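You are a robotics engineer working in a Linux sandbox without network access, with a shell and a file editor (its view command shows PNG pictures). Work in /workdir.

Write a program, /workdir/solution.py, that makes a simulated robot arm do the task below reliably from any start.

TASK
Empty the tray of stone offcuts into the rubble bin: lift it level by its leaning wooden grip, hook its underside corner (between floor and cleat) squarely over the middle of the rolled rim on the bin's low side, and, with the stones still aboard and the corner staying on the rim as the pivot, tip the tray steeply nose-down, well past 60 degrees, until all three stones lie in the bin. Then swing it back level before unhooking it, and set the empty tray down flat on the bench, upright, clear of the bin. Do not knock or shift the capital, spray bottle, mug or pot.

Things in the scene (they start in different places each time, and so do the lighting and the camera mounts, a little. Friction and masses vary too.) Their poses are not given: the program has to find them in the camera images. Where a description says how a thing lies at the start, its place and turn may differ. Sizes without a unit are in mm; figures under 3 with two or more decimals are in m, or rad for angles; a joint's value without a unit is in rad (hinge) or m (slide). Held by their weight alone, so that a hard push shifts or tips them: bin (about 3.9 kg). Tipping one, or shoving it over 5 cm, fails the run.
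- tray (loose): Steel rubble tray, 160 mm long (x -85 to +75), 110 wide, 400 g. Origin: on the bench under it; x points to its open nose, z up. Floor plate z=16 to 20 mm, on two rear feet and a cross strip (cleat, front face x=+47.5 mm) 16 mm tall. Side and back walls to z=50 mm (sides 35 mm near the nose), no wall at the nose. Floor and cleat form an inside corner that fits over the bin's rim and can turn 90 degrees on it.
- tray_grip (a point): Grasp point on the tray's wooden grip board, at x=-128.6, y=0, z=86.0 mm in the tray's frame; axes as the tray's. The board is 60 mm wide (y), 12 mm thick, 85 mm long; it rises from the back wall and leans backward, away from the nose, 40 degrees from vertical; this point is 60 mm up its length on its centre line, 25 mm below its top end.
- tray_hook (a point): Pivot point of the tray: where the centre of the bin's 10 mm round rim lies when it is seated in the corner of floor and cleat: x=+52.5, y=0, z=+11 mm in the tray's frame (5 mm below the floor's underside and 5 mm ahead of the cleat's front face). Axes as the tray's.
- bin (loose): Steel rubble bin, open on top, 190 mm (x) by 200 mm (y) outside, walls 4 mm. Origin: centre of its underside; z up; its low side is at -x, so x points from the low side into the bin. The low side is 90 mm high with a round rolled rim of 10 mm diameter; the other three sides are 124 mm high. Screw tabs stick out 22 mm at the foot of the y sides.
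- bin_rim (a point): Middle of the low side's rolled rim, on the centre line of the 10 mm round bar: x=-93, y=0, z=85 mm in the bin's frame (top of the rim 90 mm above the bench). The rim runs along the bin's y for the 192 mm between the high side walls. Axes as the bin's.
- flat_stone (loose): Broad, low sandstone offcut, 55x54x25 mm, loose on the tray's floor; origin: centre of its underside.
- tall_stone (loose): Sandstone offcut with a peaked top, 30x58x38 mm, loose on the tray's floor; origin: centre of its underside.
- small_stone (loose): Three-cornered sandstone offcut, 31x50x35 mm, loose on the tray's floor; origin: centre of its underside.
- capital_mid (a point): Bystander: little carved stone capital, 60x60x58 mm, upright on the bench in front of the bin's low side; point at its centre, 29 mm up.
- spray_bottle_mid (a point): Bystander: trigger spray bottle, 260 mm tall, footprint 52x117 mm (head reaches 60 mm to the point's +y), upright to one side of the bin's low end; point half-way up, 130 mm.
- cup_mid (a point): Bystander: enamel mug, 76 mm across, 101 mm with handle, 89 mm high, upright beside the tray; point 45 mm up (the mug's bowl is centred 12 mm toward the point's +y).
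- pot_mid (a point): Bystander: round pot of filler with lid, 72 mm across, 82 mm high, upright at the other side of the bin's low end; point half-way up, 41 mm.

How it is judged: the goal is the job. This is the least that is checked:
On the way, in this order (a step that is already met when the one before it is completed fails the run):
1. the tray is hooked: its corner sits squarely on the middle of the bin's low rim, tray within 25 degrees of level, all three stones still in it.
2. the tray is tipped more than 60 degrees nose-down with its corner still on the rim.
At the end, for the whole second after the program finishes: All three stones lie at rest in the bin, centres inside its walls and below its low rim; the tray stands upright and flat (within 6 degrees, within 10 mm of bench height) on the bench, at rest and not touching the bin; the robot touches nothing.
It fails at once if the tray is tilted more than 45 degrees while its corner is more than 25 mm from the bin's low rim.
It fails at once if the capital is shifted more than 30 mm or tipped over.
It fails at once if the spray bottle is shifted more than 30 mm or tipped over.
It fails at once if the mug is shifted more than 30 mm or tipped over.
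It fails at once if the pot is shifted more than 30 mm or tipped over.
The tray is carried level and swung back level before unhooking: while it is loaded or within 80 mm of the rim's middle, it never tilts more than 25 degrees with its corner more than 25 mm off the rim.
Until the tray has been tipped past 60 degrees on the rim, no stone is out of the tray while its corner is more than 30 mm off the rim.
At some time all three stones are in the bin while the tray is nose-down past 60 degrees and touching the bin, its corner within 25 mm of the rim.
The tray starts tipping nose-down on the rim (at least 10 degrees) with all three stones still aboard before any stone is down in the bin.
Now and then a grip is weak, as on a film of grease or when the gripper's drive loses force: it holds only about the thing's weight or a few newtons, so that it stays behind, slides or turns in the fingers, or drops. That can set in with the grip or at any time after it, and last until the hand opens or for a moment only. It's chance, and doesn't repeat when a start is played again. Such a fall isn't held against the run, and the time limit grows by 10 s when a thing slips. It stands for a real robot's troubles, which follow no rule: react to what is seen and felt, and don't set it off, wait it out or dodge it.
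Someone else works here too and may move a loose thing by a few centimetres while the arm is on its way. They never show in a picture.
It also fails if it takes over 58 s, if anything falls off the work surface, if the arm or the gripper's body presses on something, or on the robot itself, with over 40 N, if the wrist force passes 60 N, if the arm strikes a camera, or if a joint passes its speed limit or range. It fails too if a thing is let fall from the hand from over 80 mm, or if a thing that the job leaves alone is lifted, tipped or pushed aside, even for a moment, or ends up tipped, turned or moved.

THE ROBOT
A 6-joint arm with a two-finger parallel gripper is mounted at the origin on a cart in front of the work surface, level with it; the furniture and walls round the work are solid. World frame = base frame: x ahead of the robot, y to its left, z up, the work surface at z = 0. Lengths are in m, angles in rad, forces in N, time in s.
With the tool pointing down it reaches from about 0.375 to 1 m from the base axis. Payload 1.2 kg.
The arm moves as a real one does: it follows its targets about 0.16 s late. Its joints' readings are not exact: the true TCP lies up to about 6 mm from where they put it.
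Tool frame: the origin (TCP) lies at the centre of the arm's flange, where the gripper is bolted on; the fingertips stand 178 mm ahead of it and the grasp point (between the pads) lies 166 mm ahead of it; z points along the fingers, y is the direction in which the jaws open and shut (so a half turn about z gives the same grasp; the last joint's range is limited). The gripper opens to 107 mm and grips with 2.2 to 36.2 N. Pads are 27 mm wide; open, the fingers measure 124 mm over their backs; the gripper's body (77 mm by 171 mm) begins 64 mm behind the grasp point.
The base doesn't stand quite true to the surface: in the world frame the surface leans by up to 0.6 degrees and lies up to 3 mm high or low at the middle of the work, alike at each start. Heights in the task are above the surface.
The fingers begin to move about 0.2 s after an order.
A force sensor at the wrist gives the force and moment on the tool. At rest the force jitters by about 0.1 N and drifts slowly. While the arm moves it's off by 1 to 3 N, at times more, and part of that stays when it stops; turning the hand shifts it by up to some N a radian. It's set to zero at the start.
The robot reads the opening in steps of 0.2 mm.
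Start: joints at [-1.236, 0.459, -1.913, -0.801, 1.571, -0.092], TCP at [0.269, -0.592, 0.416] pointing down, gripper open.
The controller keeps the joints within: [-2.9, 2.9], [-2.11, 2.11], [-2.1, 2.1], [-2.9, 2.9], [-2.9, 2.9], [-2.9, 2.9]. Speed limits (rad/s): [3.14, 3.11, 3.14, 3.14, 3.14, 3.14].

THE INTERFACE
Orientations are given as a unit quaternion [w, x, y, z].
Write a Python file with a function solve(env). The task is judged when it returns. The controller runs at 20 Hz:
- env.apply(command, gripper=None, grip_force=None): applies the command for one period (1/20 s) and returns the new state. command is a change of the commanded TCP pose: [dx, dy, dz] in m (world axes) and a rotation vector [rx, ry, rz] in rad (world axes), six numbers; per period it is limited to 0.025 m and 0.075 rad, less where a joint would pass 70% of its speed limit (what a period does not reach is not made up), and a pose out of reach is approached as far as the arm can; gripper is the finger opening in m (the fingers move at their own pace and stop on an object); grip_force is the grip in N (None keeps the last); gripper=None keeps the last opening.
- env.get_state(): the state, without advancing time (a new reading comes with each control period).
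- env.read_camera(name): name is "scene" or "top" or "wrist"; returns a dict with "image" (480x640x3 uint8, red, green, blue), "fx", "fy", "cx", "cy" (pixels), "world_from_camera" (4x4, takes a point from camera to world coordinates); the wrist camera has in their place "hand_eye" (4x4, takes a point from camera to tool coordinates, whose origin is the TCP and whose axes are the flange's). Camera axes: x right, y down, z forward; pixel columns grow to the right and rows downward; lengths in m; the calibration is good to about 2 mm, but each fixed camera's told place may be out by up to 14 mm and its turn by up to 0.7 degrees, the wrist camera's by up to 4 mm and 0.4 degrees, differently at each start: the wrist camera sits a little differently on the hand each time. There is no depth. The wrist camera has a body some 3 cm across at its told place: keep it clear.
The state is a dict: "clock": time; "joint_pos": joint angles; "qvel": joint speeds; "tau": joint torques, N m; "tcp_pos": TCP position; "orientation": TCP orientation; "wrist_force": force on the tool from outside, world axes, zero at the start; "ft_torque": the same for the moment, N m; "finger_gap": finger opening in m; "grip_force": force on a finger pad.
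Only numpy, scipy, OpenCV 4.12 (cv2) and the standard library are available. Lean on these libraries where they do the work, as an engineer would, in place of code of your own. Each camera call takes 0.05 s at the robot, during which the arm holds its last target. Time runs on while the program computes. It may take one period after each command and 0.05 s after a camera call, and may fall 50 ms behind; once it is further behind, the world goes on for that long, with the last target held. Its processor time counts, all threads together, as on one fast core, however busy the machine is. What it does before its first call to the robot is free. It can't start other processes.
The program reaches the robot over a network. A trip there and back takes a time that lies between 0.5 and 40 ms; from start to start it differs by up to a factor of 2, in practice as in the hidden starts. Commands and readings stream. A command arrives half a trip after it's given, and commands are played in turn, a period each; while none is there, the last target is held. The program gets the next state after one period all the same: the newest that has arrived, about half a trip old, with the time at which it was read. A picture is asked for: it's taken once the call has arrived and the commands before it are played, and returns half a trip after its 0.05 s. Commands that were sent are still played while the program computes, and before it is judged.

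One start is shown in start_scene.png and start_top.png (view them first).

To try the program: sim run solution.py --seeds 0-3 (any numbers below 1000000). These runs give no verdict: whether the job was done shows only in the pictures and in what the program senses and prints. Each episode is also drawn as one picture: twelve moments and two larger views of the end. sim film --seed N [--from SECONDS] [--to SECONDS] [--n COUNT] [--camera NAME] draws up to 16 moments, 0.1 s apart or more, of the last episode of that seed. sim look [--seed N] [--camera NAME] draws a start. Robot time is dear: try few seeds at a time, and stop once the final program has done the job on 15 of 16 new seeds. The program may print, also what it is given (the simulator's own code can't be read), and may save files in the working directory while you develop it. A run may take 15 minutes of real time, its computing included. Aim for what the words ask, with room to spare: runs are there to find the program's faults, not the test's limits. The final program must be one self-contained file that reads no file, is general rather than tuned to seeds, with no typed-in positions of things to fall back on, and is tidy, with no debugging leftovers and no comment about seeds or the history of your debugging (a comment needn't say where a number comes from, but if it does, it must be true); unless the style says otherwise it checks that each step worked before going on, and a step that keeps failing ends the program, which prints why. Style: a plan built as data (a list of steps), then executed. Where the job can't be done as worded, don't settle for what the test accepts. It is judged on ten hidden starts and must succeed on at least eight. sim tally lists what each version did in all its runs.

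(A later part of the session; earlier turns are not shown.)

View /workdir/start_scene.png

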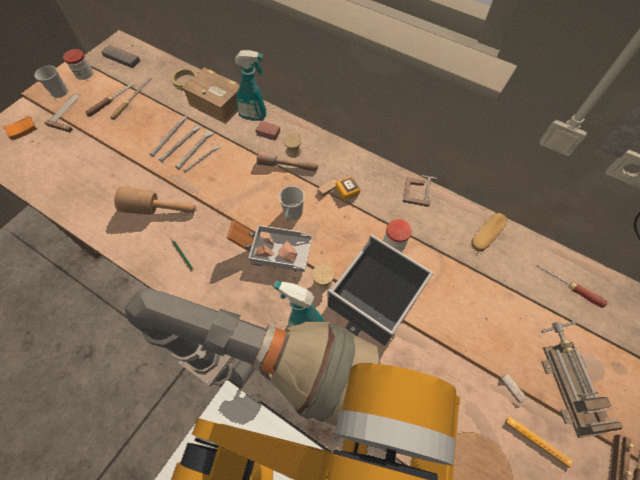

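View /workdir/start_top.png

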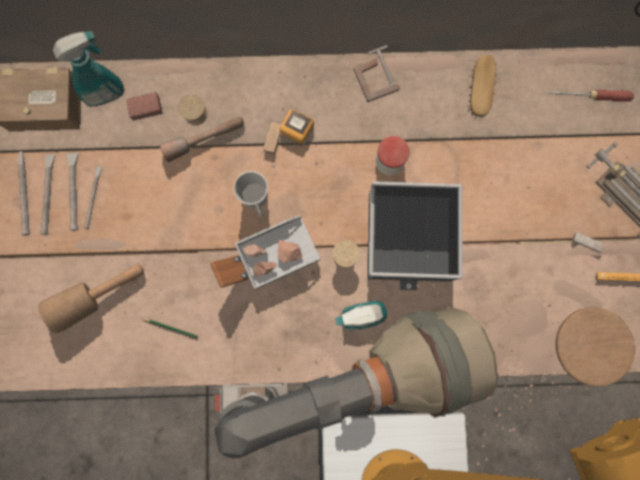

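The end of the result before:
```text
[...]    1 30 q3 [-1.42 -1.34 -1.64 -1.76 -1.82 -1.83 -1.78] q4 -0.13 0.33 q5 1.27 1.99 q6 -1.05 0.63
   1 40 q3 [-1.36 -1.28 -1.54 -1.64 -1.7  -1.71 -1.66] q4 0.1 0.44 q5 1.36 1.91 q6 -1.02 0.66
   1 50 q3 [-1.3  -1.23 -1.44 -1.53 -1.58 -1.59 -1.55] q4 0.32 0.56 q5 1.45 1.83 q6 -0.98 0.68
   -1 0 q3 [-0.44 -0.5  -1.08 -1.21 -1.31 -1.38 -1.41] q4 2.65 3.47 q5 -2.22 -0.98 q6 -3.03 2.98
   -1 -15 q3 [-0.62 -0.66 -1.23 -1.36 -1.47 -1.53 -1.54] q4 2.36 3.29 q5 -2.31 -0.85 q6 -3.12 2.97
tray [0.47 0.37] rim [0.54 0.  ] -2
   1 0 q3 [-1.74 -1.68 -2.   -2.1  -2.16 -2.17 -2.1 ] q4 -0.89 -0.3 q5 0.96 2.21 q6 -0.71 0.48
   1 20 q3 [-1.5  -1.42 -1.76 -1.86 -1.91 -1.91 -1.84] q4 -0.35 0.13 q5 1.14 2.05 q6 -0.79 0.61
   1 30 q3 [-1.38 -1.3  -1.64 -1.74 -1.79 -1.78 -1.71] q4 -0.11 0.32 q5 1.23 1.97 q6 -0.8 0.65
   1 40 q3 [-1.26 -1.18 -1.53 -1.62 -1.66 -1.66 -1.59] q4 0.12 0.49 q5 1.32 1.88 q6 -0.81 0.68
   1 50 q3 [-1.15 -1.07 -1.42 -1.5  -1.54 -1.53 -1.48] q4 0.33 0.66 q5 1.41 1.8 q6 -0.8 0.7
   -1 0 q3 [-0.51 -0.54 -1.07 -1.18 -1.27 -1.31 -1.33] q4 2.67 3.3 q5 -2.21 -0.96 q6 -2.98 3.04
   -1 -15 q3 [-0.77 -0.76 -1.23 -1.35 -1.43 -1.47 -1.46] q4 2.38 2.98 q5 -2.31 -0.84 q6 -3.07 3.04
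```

```bash
cd /workdir; for s in $(seq 7 30); do p=$(sim look --seed $s --camera top | awk '{print $2}'); cp $p d/top_$s.png; done; for s in 1 2 3 4 5 6; do cp pics/look_$s.png d/top_$s.png; done; cp start_top.png d/top_0.png; python3 -c "
import cv2,numpy as np
I=[cv2.imread(f'd/top_{i}.png')[60:360,140:620] for i in range(7,31)]
cv2.imwrite('m.png',np.vstack([np.hstack(I[i:i+4]) for i in range(0,24,4)]))
import pickle
l,p=pickle.load(open('d/ex1.pkl','rb'))
def ch(im):
    f=im.astype(np.float32)+10;return cv2.cvtColor(np.clip(np.log(f[...,0]/f[...,2])*200+40,0,255).astype(np.uint8),cv2.COLOR_GRAY2BGR)
z=lambda im,x,y:cv2.resize(im[y:y+240,x:x+320],None,fx=3,fy=3,interpolation=cv2.INTER_CUBIC)
a=p[2]['wrist']['image'];b=p[4]['wrist']['image']
cv2.imwrite('m2.png',np.vstack([np.hstack([z(a[...,::-1],110,110),z(b[...,::-1],250,100)]),np.hstack([ch(p[1]['wrist']['image']),ch(b),ch(p[0]['top']['image'])]),np.hstack([p[2]['top']['image'],p[2]['scene']['image'],p[4]['top']['image']])[...,::-1]]))"
```

View /workdir/m.png

View /workdir/m2.png

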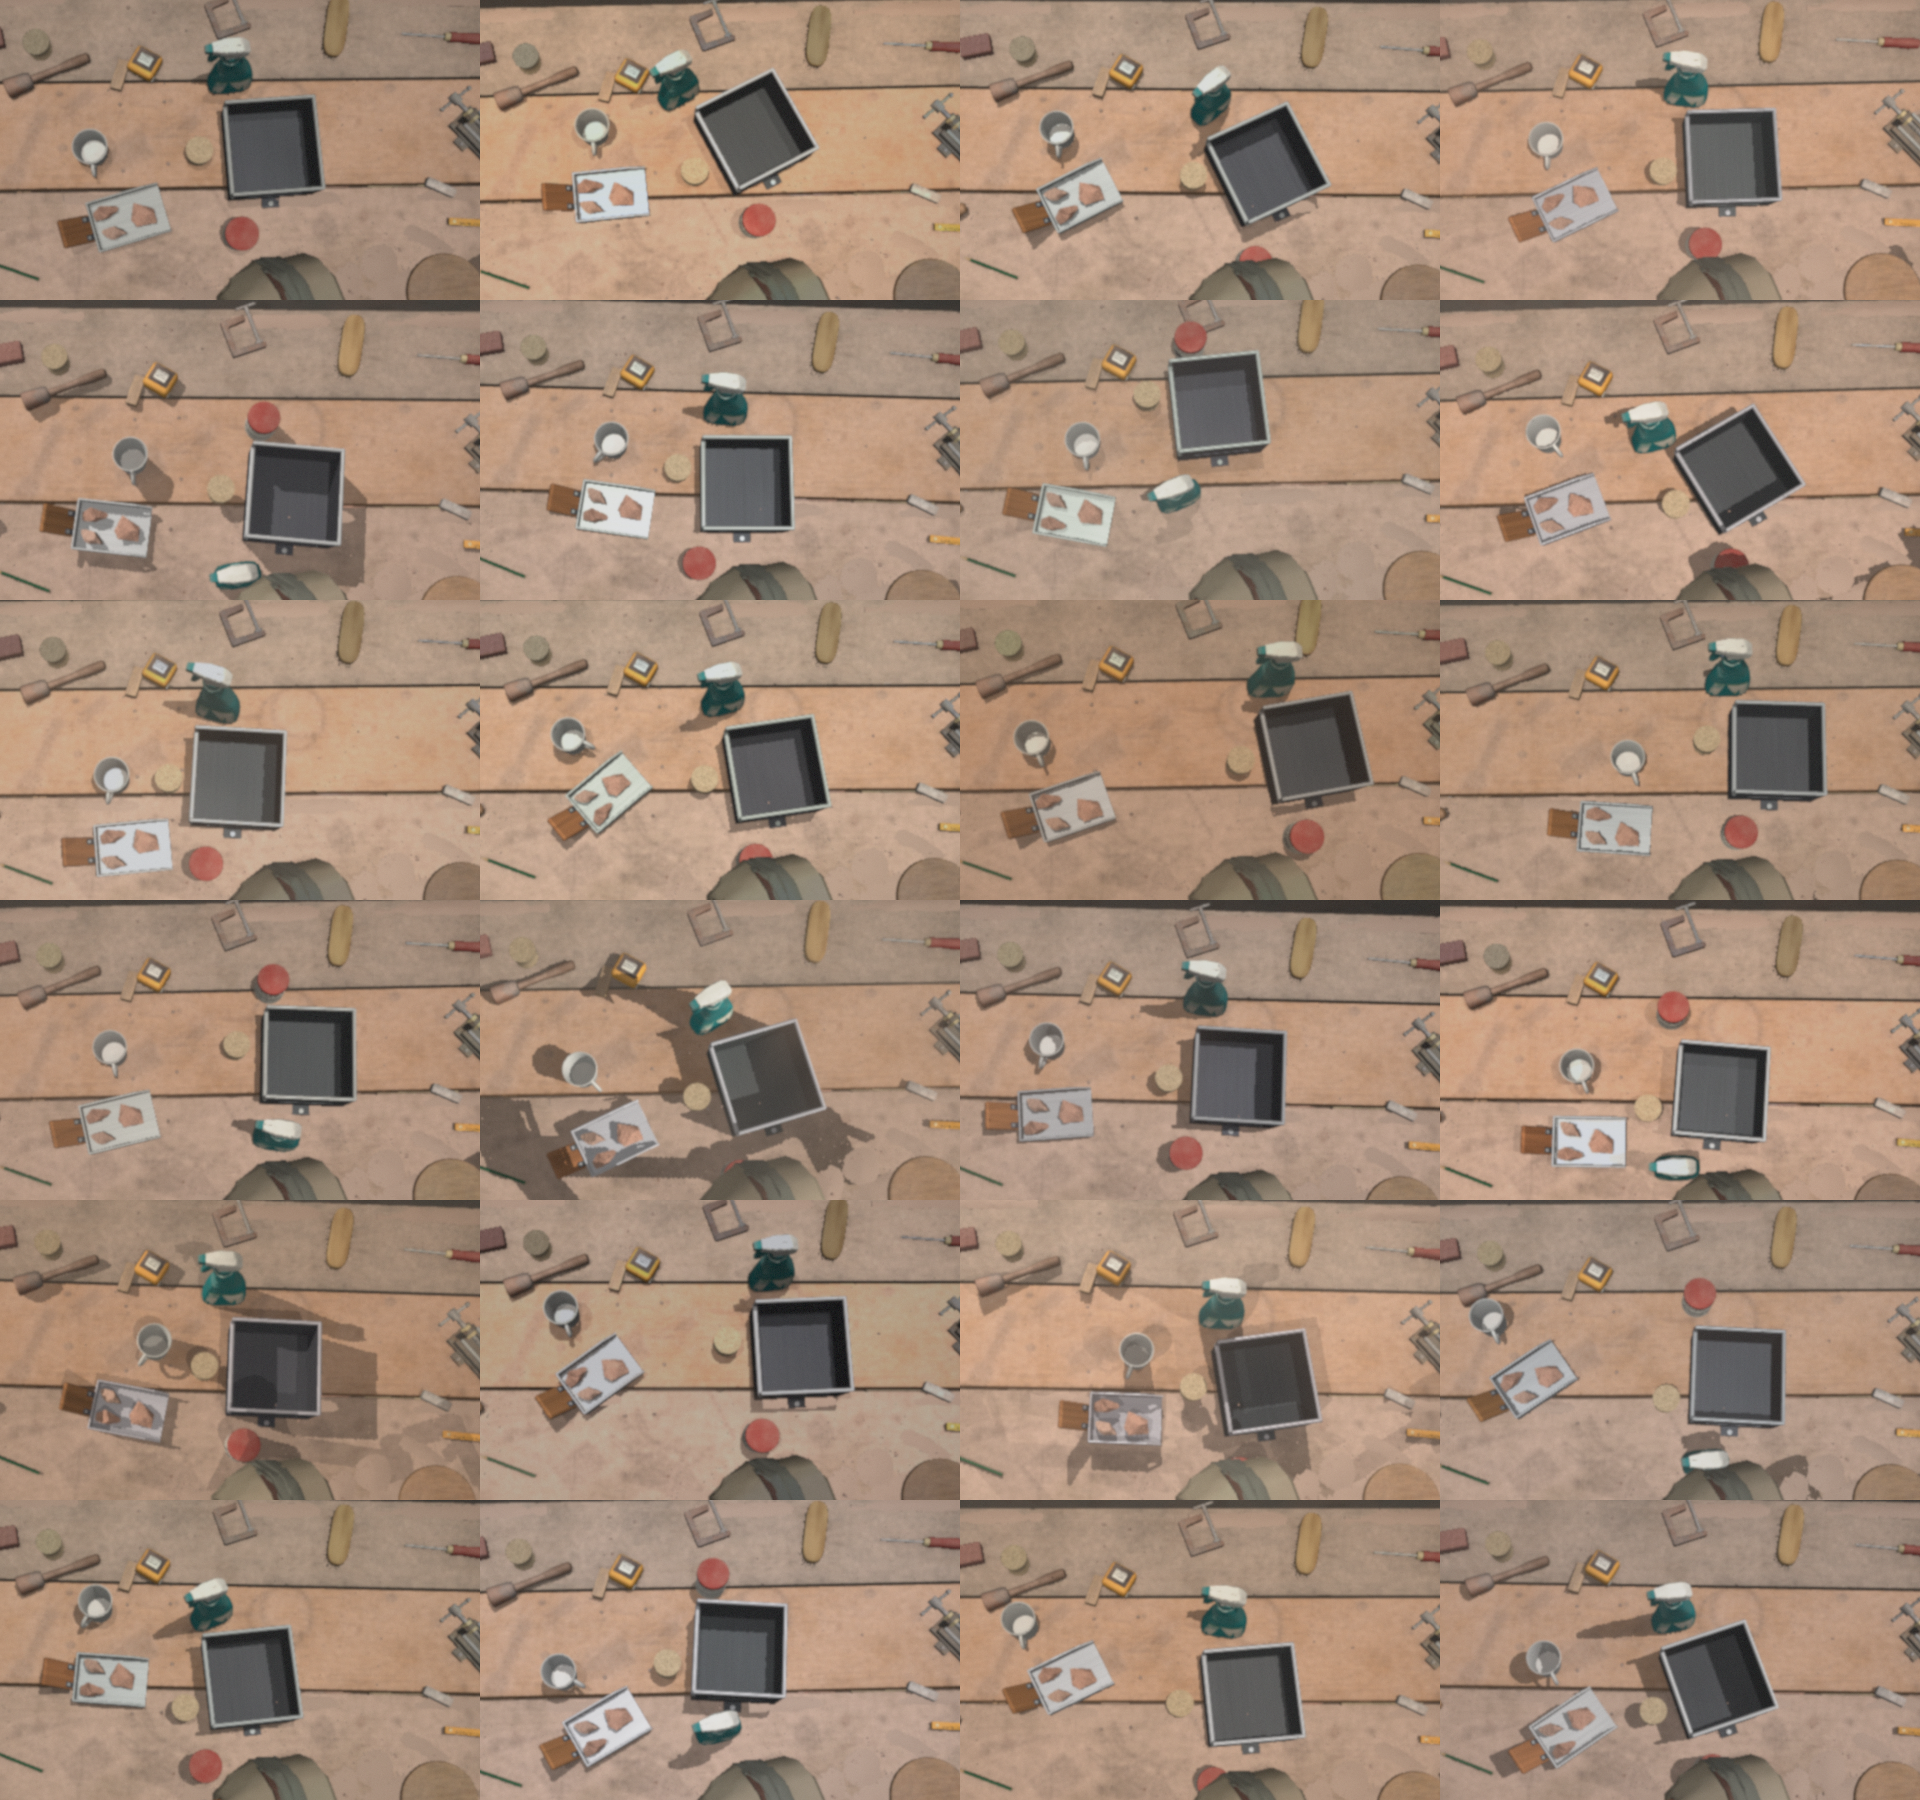

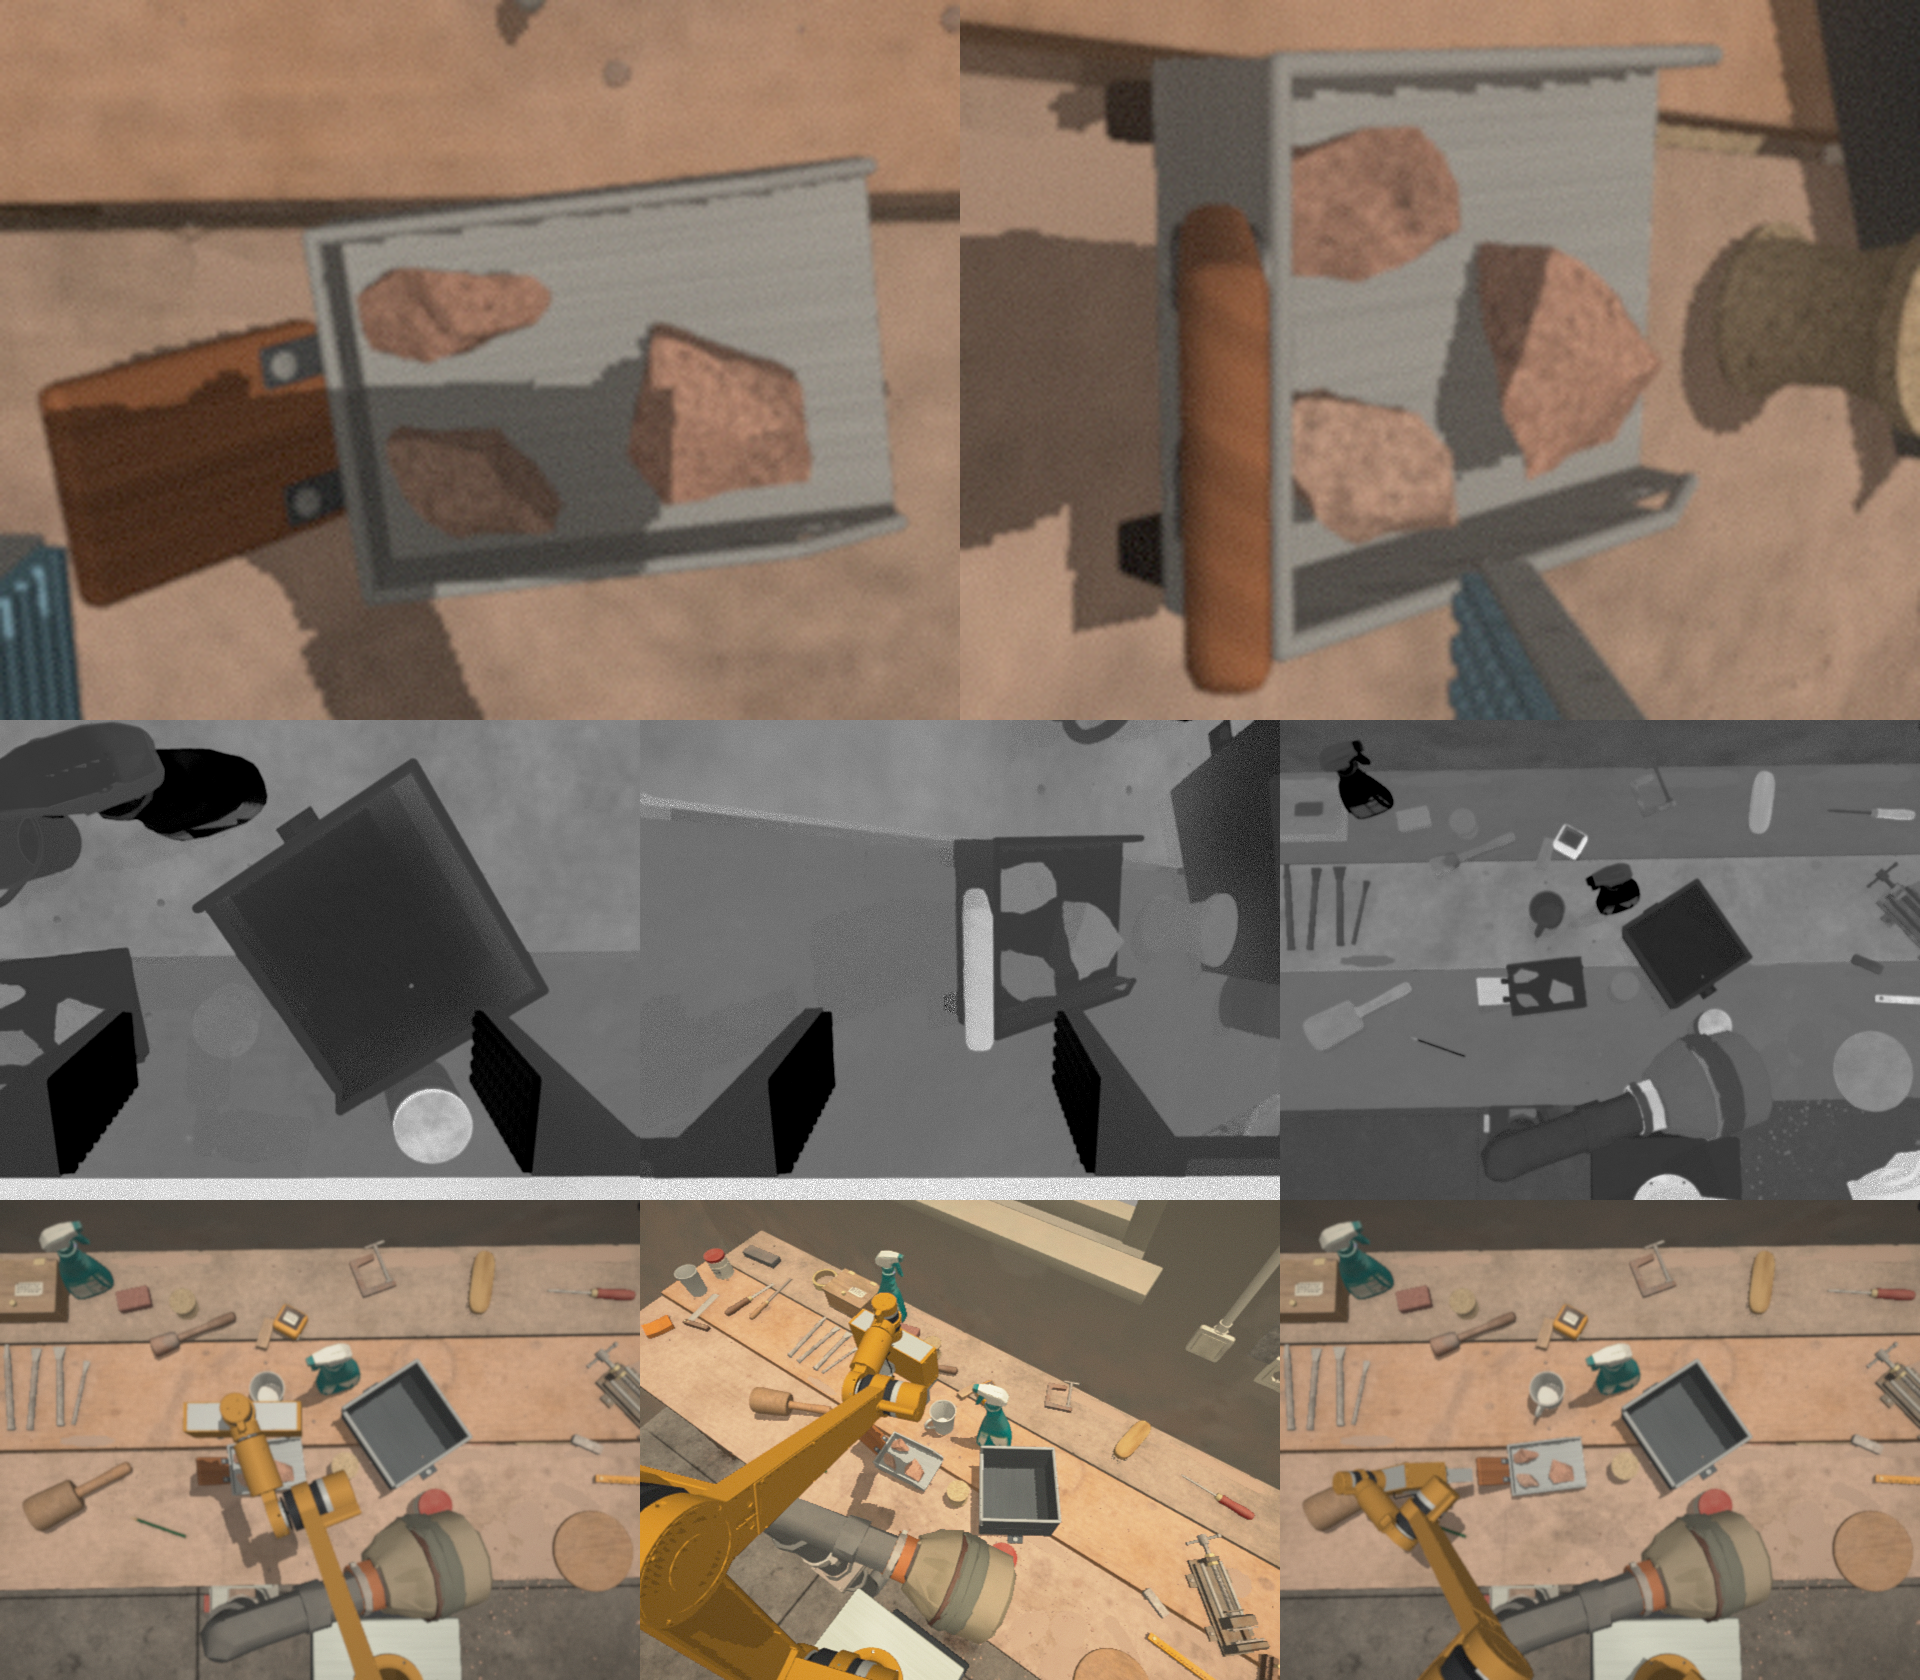

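```bash
cd /workdir; mkdir -p src; cat > src/a_geom.py <<'E'
"""Empty a tray of stones into a bin by tipping it on the bin's low rim.

The tray and the bin are found by fitting their outlines to the camera images, the
tray is seated on the rim by feel, and the job itself is the list PLAN at the end.
"""
from collections import namedtuple
from itertools import product

import cv2
import numpy as np
from scipy.interpolate import make_interp_spline
from scipy.spatial.transform import Rotation

cv2.setNumThreads(1)
MM, DEG, TICK = 1e-3, np.pi / 180, 0.05


# ---------------------------------------------------------------- geometry

def pose(xyz=(0, 0, 0), turn=(0, 0, 0)):
    """4x4 transform from a translation and a rotation vector."""
    m = np.eye(4)
    m[:3, :3] = cv2.Rodrigues(np.array(turn, float))[0]
    m[:3, 3] = xyz
    return m


inv, norm = np.linalg.inv, np.linalg.norm


def moved(m, points):
    return points @ m[:3, :3].T + m[:3, 3]


def turn_of(rotation):
    return Rotation.from_matrix(rotation[:3, :3]).as_rotvec()


def yaw_of(m):
    return np.arctan2(m[1, 0], m[0, 0])


def tilt_of(m):
    return np.arccos(np.clip(m[2, 2], -1, 1))


def levelled(m):
    return pose(m[:3, 3], (0, 0, yaw_of(m)))


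def raised(m, height):
    return pose((0, 0, height)) @ m


def difference(a, b):
    """Shift and rotation vector, in world axes, that take pose a to pose b."""
    return np.r_[b[:3, 3] - a[:3, 3], turn_of(b[:3, :3] @ a[:3, :3].T)]


def offset(a, change):
    m = pose(a[:3, 3] + change[:3], change[3:])
    m[:3, :3] = m[:3, :3] @ a[:3, :3]
    return m


def path_through(*poses):
    """Smooth path s in [0, 1] -> pose, with the given poses as its Bezier control points."""
    n = len(poses)
    spline = BSpline([0] * n + [1] * n, [difference(poses[0], p) for p in poses], n - 1)
    return lambda s: offset(poses[0], spline(s))


# ---------------------------------------------------------------- shapes (given in mm)

def box(x, y, z):
    return np.array(list(product(x, y, z)), float) * MM


def bar(a, b, radius):
    """Round bar from a to b."""
    a, b = np.array(a, float), np.array(b, float)
    _, u, v = np.linalg.svd([b - a])[2]
    t = np.arange(12)[:, None] * np.pi / 6
    ring = radius * (np.cos(t) * u + np.sin(t) * v)
    return np.r_[a + ring, b + ring] * MM


def rounded_box(x, y, z, radius):
    core = box(*[(lo + radius, hi - radius) for lo, hi in (x, y, z)])
    ball = np.array([d for d in product((-1, 0, 1), repeat=3) if any(d)], float)
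    return (core[:, None] + radius * MM * ball / norm(ball, axis=1)[:, None]).reshape(-1, 3)


GRIP = pose((-0.1286, 0, 0.086), (0, -40 * DEG, 0))  # in the tray; z runs up the board
HOOK = pose((0.0525, 0, 0.011))                      # in the tray
RIM = pose((-0.093, 0, 0.085))                       # in the bin
GRASP_DEPTH = 0.166                                  # flange to grasp point

# A model is a list of convex solids with their material, in drawing order.
BENCH, STEEL, WOOD, DARK, PALE, UNKNOWN = range(6)
TRAY = [(UNKNOWN, box((-84, -66), (s * 36, s * 54), (0, 16))) for s in (-1, 1)] + [
    (UNKNOWN, box((37, 47.5), (-55, 55), (0, 16))),
    (STEEL, box((-85, 75), (-55, 55), (16, 20))),
    (STEEL, box((-85, -82), (-55, 55), (16, 49))),
    (STEEL, bar((-83.5, -54, 49), (-83.5, 54, 49), 2.5))] + [
    solid for s in (-1, 1) for solid in (
        (STEEL, np.r_[box((-85, 45), (s * 52, s * 55), (16, 49)), box((75,), (s * 52, s * 55), (16, 35))]),
        (STEEL, bar((-85, s * 53.5, 49), (45, s * 53.5, 49), 2.5)),
        (STEEL, bar((45, s * 53.5, 49), (76, s * 53.5, 35), 2.5)))] + [
    (UNKNOWN, moved(GRIP, box((-7, 8), (-30, 30), (-62, -30)))),
    (WOOD, moved(GRIP, rounded_box((-6, 6), (-30, 30), (-35, 25), 3.5)))]
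BIN = [(UNKNOWN, box((-18, 18), (-123, 123), (0, 5))),
       (DARK, box((-95, 95), (-100, 100), (0, 85))),
       (DARK, box((91, 95), (-100, 100), (0, 122))),
       (DARK, box((-95, 95), (-100, -96), (0, 122))),
       (DARK, box((-95, 95), (96, 100), (0, 122))),
       (PALE, bar((-93, -96, 85), (-93, 96, 85), 5)),
       (PALE, bar((93, -98, 122), (93, 98, 122), 4)),
       (PALE, bar((-96, -98, 122), (96, -98, 122), 4)),
       (PALE, bar((-96, 98, 122), (96, 98, 122), 4))]


def hand_solids(gap):
    """The gripper's body and fingers in the tool frame."""
    half = gap / MM / 2
    fingers = [np.r_[box((-15, 15), (s * (half - 1), s * (half + 10)), (180,)),
                     box((-16, 16), (s * (half - 1), s * (half + 24)), (100,))] for s in (-1, 1)]
    return [box((-39, 20), (-86, 86), (90, 104))] + fingers

E
sed -i 's/import make_interp_spline/import BSpline/' src/a_geom.py
cat > src/b_vis.py <<'E'

# ---------------------------------------------------------------- vision

WARMTH, LIGHT = 0, 1
# (material inside, material outside): image channel, and the sign of its step going outward.
EDGES = {(STEEL, BENCH): (WARMTH, 1), (DARK, BENCH): (WARMTH, 1), (PALE, BENCH): (WARMTH, 1),
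         (WOOD, BENCH): (WARMTH, -1), (WOOD, STEEL): (WARMTH, -1), (PALE, DARK): (LIGHT, -1)}
EDGE_RULE = np.zeros((6, 6, 2), int)
for materials, rule in EDGES.items():
    EDGE_RULE[materials] = rule

# Expected error of a first guess (shift, turn; the thing's own axes).
ON_BENCH = np.array([0.03, 0.03, 0.003, 0.5 * DEG, 0.5 * DEG, 10 * DEG])
ANY_WAY = np.array([0.02, 0.02, 0.02, 8 * DEG, 8 * DEG, 8 * DEG])

Fit = namedtuple("Fit", "pose support count")


class View:
    """One picture with its camera. Warmth, log(red / blue), is nearly free of shadows:
    low on steel, middling on the bench and the stones, high on the wooden grip."""

    def __init__(self, shot, world_from_camera, in_the_way=()):
        self.image = shot["image"]
        self.focal = np.array([shot["fx"], shot["fy"]])
        self.centre = np.array([shot["cx"], shot["cy"]])
        self.from_world = inv(world_from_camera)
        self.in_the_way = list(in_the_way)
        red, green, blue = cv2.split(cv2.GaussianBlur(self.image.astype(np.float32), (5, 5), 0.8) + 10)
        self.warmth = cv2.log(red / blue)
        self.light = cv2.sqrt(green) / 10

    def project(self, points):
        p = moved(self.from_world, points)
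        return p[:, :2] / np.maximum(p[:, 2:], 0.01) * self.focal + self.centre

    def on_plane(self, pixel, height):
        camera = inv(self.from_world)
        ray = camera[:3, :3] @ np.r_[(pixel - self.centre) / self.focal, 1]
        return camera[:3, 3] + ray * (height - camera[2, 3]) / ray[2]

    def paint(self, canvas, points, value):
        """Fills the outline of a convex solid; returns the indices of the outline's corners."""
        pixels = np.clip(self.project(points), -2e4, 2e4).astype(np.float32)
        hull = cv2.convexHull(pixels, returnPoints=False).ravel()
        cv2.fillConvexPoly(canvas, np.round(pixels[hull] * 16).astype(np.int32), int(value), shift=4)
        return hull

    def outline(self, model, at):
        """Points on the model's visible outline, their normals in the image and edge rules."""
        canvas = np.zeros(self.warmth.shape, np.uint8)
        starts, ends, materials = [], [], []
        for material, solid in model:
            hull = self.paint(canvas, moved(at, solid), material)
            starts.append(solid[hull])
            ends.append(solid[np.roll(hull, -1)])
            materials.append(np.full(len(hull), material))
        for solid in self.in_the_way:
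            self.paint(canvas, solid, UNKNOWN)
        starts, ends, materials = map(np.concatenate, (starts, ends, materials))
        along = self.project(moved(at, ends)) - self.project(moved(at, starts))
        counts = np.minimum(np.round(norm(along, axis=1) / 4), 80).astype(int)
        edge = np.repeat(np.arange(len(counts)), counts)
        share = (np.arange(len(edge)) - np.repeat(np.cumsum(counts) - counts, counts) + 0.5) / counts[edge]
        points = starts[edge] + share[:, None] * (ends - starts)[edge]
        normals = along[edge, ::-1] * (1, -1) / norm(along[edge], axis=1)[:, None]
        pixels = self.project(moved(at, points))
        inside, outside, beyond = (self.lookup(canvas, pixels + d * normals) for d in (-1, 1.6, 3))
        rules = EDGE_RULE[materials[edge], outside]
        keep = (inside == materials[edge]) & (beyond == outside) & (rules[:, 1] != 0)
        return points[keep], normals[keep], rules[keep]

    @staticmethod
    def lookup(canvas, pixels):
        u, v = np.round(pixels).astype(int).T
        rows, columns = canvas.shape
        seen = (u >= 2) & (u < columns - 2) & (v >= 2) & (v < rows - 2)
        return np.where(seen, canvas[v % rows, u % columns], UNKNOWN)

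    def edges_near(self, pixels, normals, rules, reach):
        """Distance along each normal to the best edge of the right kind, and whether there is one."""
        steps = np.arange(-reach - 2, reach + 3)
        grid = (pixels[:, None] + steps[:, None] * normals[:, None]).astype(np.float32)
        warmth, light = (cv2.remap(c, grid, None, cv2.INTER_LINEAR, borderMode=cv2.BORDER_REPLICATE)
                         for c in (self.warmth, self.light))
        profile = np.where(rules[:, :1] == WARMTH, warmth, light) * rules[:, 1:]
        slope = profile[:, 2:] - profile[:, :-2]
        before, here, after = slope[:, :-2], slope[:, 1:-1], slope[:, 2:]
        steps = steps[2:-2]
        merit = np.minimum(here, 0.2) * ((here >= before) & (here > after) & (here > 0.06))
        merit = merit * (1 - 0.5 * np.abs(steps) / reach)
        best = np.arange(len(pixels)), merit.argmax(axis=1)
        bend = np.minimum(before[best] - 2 * here[best] + after[best], -1e-6)
        return steps[best[1]] + np.clip((before[best] - after[best]) / (2 * bend), -1, 1), merit[best] > 0


def fit(model, guess, views, spread, reaches=(12, 8, 5, 3, 3)):
    """Robust least-squares fit of a model's outline to the pictures, starting from a guess.
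    Support is the share of the visible outline that ends up on an edge."""
    change, support, count = np.zeros(6), 0.0, 0
    place = lambda c: guess @ pose(c[:3], c[3:])
    for reach in reaches:
        rows, misses, count = [], [], 0
        at, nudged = place(change), [place(change + 1e-5 * e) for e in np.eye(6)]
        for view in views:
            points, normals, rules = view.outline(model, at)
            if not len(points):
                continue
            pixels = view.project(moved(at, points))
            miss, found = view.edges_near(pixels, normals, rules, reach)
            rates = [((view.project(moved(m, points)) - pixels) * normals).sum(axis=1) / 1e-5 for m in nudged]
            rows.append(np.transpose(rates)[found])
            misses.append(miss[found])
            count += len(points)
        if count < 20:
            return Fit(guess, 0.0, count)
        rows, misses, step = np.concatenate(rows), np.concatenate(misses), np.zeros(6)
        for scale in (reach, reach / 2, reach / 3, reach / 4):
            weights = 0.1 / (1 + ((misses - rows @ step) / scale) ** 2) ** 2
            step = np.linalg.solve((rows.T * weights) @ rows + np.diag(spread ** -2),
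                                   (rows.T * weights) @ misses - change / spread ** 2)
        change += step
        support = np.sum(np.abs(misses - rows @ step) < 1.3) / count
    return Fit(place(change), support, count)


class Chart:
    """The top picture redrawn as a plan of the work area at a given height."""
    CELL, LOW, HIGH = 0.004, np.array([0.2, -0.45]), np.array([0.95, 0.7])

    def __init__(self, view, height):
        cells = np.mgrid[tuple(slice(a, b, self.CELL) for a, b in zip(self.LOW, self.HIGH))]
        points = np.c_[cells.reshape(2, -1).T, np.full(cells[0].size, height)]
        grid = view.project(points).reshape(*cells[0].shape, 2).astype(np.float32)
        warmth, light = (cv2.remap(c, grid, None, cv2.INTER_LINEAR) for c in (view.warmth, view.light))
        warmth, light = warmth - np.median(warmth), light / np.median(light)
        grey = np.clip(-warmth / 0.3, 0, 1)
        self.layers = {"grey": grey, "dark": grey * np.clip((0.9 - light) / 0.15, 0, 1),
                       "wood": np.clip(warmth / 0.4 - 0.3, 0, 1), "teal": np.clip(-warmth / 0.3 - 2, 0, 1)}
        self.layers["steel"] = grey - self.layers["dark"] - self.layers["teal"]

    def search(self, patches, yaws, near=None):
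        """Best places, best first, for patches (layer, weight, test on x and y), one per yaw."""
        side = np.arange(-40, 41) * self.CELL
        x, y = np.meshgrid(side, side, indexing="ij")
        found = []
        for yaw in yaws:
            c, s = np.cos(yaw), np.sin(yaw)
            kernels = {}
            for layer, weight, test in patches:
                mask = test(c * x + s * y, c * y - s * x)
                kernels[layer] = kernels.get(layer, 0) + np.float32(weight / mask.sum() * mask)
            score = sum(cv2.filter2D(self.layers[layer], -1, kernel, borderType=cv2.BORDER_CONSTANT)
                        for layer, kernel in kernels.items())
            if near is not None:
                cells = np.indices(score.shape).transpose(1, 2, 0) * self.CELL + self.LOW
                score[norm(cells - near[0][:2], axis=2) > near[1]] = -1
            cell = np.unravel_index(score.argmax(), score.shape)
            found.append((score[cell], pose((*(self.LOW + np.array(cell) * self.CELL), 0), (0, 0, yaw))))
        return sorted(found, key=lambda item: -item[0])


def within(x0, x1, half_width):
    return lambda x, y: (x > x0) & (x < x1) & (np.abs(y) < half_width)


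def ring(inner, outer):
    return lambda x, y: (np.hypot(x, y) >= inner) & (np.hypot(x, y) < outer)


def frame(x0, x1, half_width, margin=0.02):
    inner, outer = within(x0, x1, half_width), within(x0 - margin, x1 + margin, half_width + margin)
    return lambda x, y: outer(x, y) & ~inner(x, y)


def find_bin(views):
    """Finds the dark square, then tries each of its sides as the low one."""
    patches = [("dark", 1, within(-0.09, 0.09, 0.09)), ("dark", -1, frame(-0.1, 0.1, 0.1))]
    square = Chart(views[0], 0.11).search(patches, np.arange(0, 90, 7.5) * DEG)[0][1]
    fits = [fit(BIN, square @ pose(turn=(0, 0, side * np.pi / 2)), views, ON_BENCH, (8, 5, 3))
            for side in range(4)]
    return max(fits, key=lambda f: f.support)


def find_tray(views):
    patches = [("steel", 1, within(-0.085, 0.075, 0.055)), ("steel", -0.7, frame(-0.088, 0.078, 0.058)),
               ("wood", 0.7, within(-0.145, -0.1, 0.028))]
    places = Chart(views[0], 0.045).search(patches, np.arange(0, 360, 12) * DEG)
    return max((fit(TRAY, place, views, ON_BENCH, (8, 5, 3)) for _, place in places[:2]),
               key=lambda f: f.support)


def find_mug(top, tray):
    patches = [("grey", 1, ring(0, 0.036)), ("grey", -1, ring(0.046, 0.06))]
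    score, place = Chart(top, 0.07).search(patches, [0], (tray[:3, 3], 0.3))[0]
    return place[:2, 3] if score > 0.4 else None


def find_bottle(top, bin_pose):
    score, place = Chart(top, 0.08).search([("teal", 1, ring(0, 0.045))], [0], (bin_pose[:3, 3], 0.3))[0]
    return place[:2, 3] if score > 0.03 else None

E
cat > t1.py <<'E'
import pickle,time,glob
exec(open('src/a_geom.py').read()+open('src/b_vis.py').read())
np.set_printoptions(precision=4,suppress=True,linewidth=200)
def tool(s):
    m=np.eye(4);m[:3,:3]=Rotation.from_quat(s['orientation'],scalar_first=True).as_matrix();m[:3,3]=s['tcp_pos'];return m
def wview(q):
    t=tool(q['s']);return View(q['wrist'],t@q['wrist']['hand_eye'],[moved(t,s) for s in hand_solids(q['s']['finger_gap'])])
def fview(q,n): return View(q[n],q[n]['world_from_camera'])
def draw(v,items,k=2):
    im=cv2.resize(v.image[...,::-1],None,fx=k,fy=k,interpolation=cv2.INTER_CUBIC)
    P=lambda p:tuple(int(round((x+.5)*k-.5)) for x in p)
    for s in v.in_the_way:
        h=cv2.convexHull(np.clip(v.project(s),-3e3,3e3).astype(np.float32))[:,0];cv2.polylines(im,[np.array([P(p) for p in h])],True,(255,255,0))
    for model,at in items:
        pts,n,r=v.outline(model,at)
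        if not len(pts): continue
        px=v.project(moved(at,pts));m,f=v.edges_near(px,n,r,3)
        for p,mm,ff in zip(px,m,f): cv2.circle(im,P(p),1,(0,255,0) if ff and abs(mm)<.7 else (0,255,255) if ff and abs(mm)<1.3 else (0,0,255),-1)
    return im
def show(f): return f'{f.pose[:3,3]*1000} rot {Rotation.from_matrix(f.pose[:3,:3]).as_euler("ZYX",degrees=True)} sup {f.support:.2f} n {f.count}'
if __name__=='__main__':
    l,p=pickle.load(open('d/ex1.pkl','rb'))
    t=time.process_time();V=[fview(p[0],'top'),fview(p[0],'scene')];print(time.process_time()-t)
    b=find_bin(V);print(time.process_time()-t);tr=find_tray(V);print(time.process_time()-t)
    print(show(b));print(show(tr));print(find_mug(V[0],tr.pose),find_bottle(V[0],b.pose))
    for v in V: print(show(fit(BIN,b.pose,[v],ON_BENCH)),'\n',show(fit(TRAY,tr.pose,[v],ON_BENCH)))
    ims=[draw(v,[(BIN,fit(BIN,b.pose,[v],ON_BENCH).pose),(TRAY,fit(TRAY,tr.pose,[v],ON_BENCH).pose)],4)[500:1460,750:2030] for v in V]
    for q in p[1:]:
        v=wview(q);t=time.process_time();f=fit(BIN,b.pose,[v],ON_BENCH,(24,16,10,6,3,3));g=fit(TRAY,tr.pose,[v],ON_BENCH,(24,16,10,6,3,3));print(q['tag'],time.process_time()-t,'\n',show(f),'\n',show(g))
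        ims.append(draw(v,[(BIN,f.pose),(TRAY,g.pose)]))
    cv2.imwrite('m.png',np.vstack([np.hstack(ims[i:i+2]) for i in (0,2,4)]))
E
python3 t1.py
```

View /workdir/m.png

```text
0.009941752999999998
0.06285408300000006
0.20784638900000008
[556.6996 -26.4792   0.2695] rot [-57.5841  -0.0664  -0.0063] sup 0.61 n 386
[477.3405 265.6303   0.3102] rot [-84.1972  -0.0036  -0.0064] sup 0.61 n 216
[0.64  0.266] [0.668 0.114]
[555.694  -27.3489  -1.0101] rot [-57.724   -0.1339  -0.0223] sup 1.00 n 193 
 [477.337  265.5654   0.5794] rot [-84.0464  -0.0066  -0.0116] sup 0.95 n 132
[570.3032 -42.8743  -0.496 ] rot [-57.7833  -0.0625   0.0339] sup 0.95 n 182 
 [493.5483 249.3159   0.231 ] rot [-84.1753   0.0015  -0.0137] sup 1.00 n 84
bin 0.016812467000000053 
 [558.1081 -41.9398  -4.7994] rot [-57.0417  -0.0492  -0.0241] sup 0.95 n 439 
 [476.1386 249.1505   0.2509] rot [-83.8952   0.0021  -0.0105] sup 1.00 n 68
tray 0.017669157000000046 
 [559.8858 -43.9695  -1.1251] rot [-56.9764  -0.0011  -1.0004] sup 0.90 n 296 
 [478.7721 248.0681  -2.1865] rot [-83.595   -0.0073  -0.0231] sup 0.85 n 238
pre13 0.01666004599999993 
 [563.5893 -43.3915  -0.6827] rot [-55.3809  -0.2298  -0.1315] sup 0.69 n 226 
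 [482.8921 247.5474  -1.6415] rot [-83.2062  -0.2436   0.0738] sup 0.88 n 295
pre6 0.016401306000000115 
 [563.7373 -44.1822  -1.8946] rot [-55.6402  -0.307   -0.1138] sup 0.63 n 143 
 [483.1445 247.058   -2.1386] rot [-83.1902  -0.4305   0.0683] sup 0.83 n 343
```

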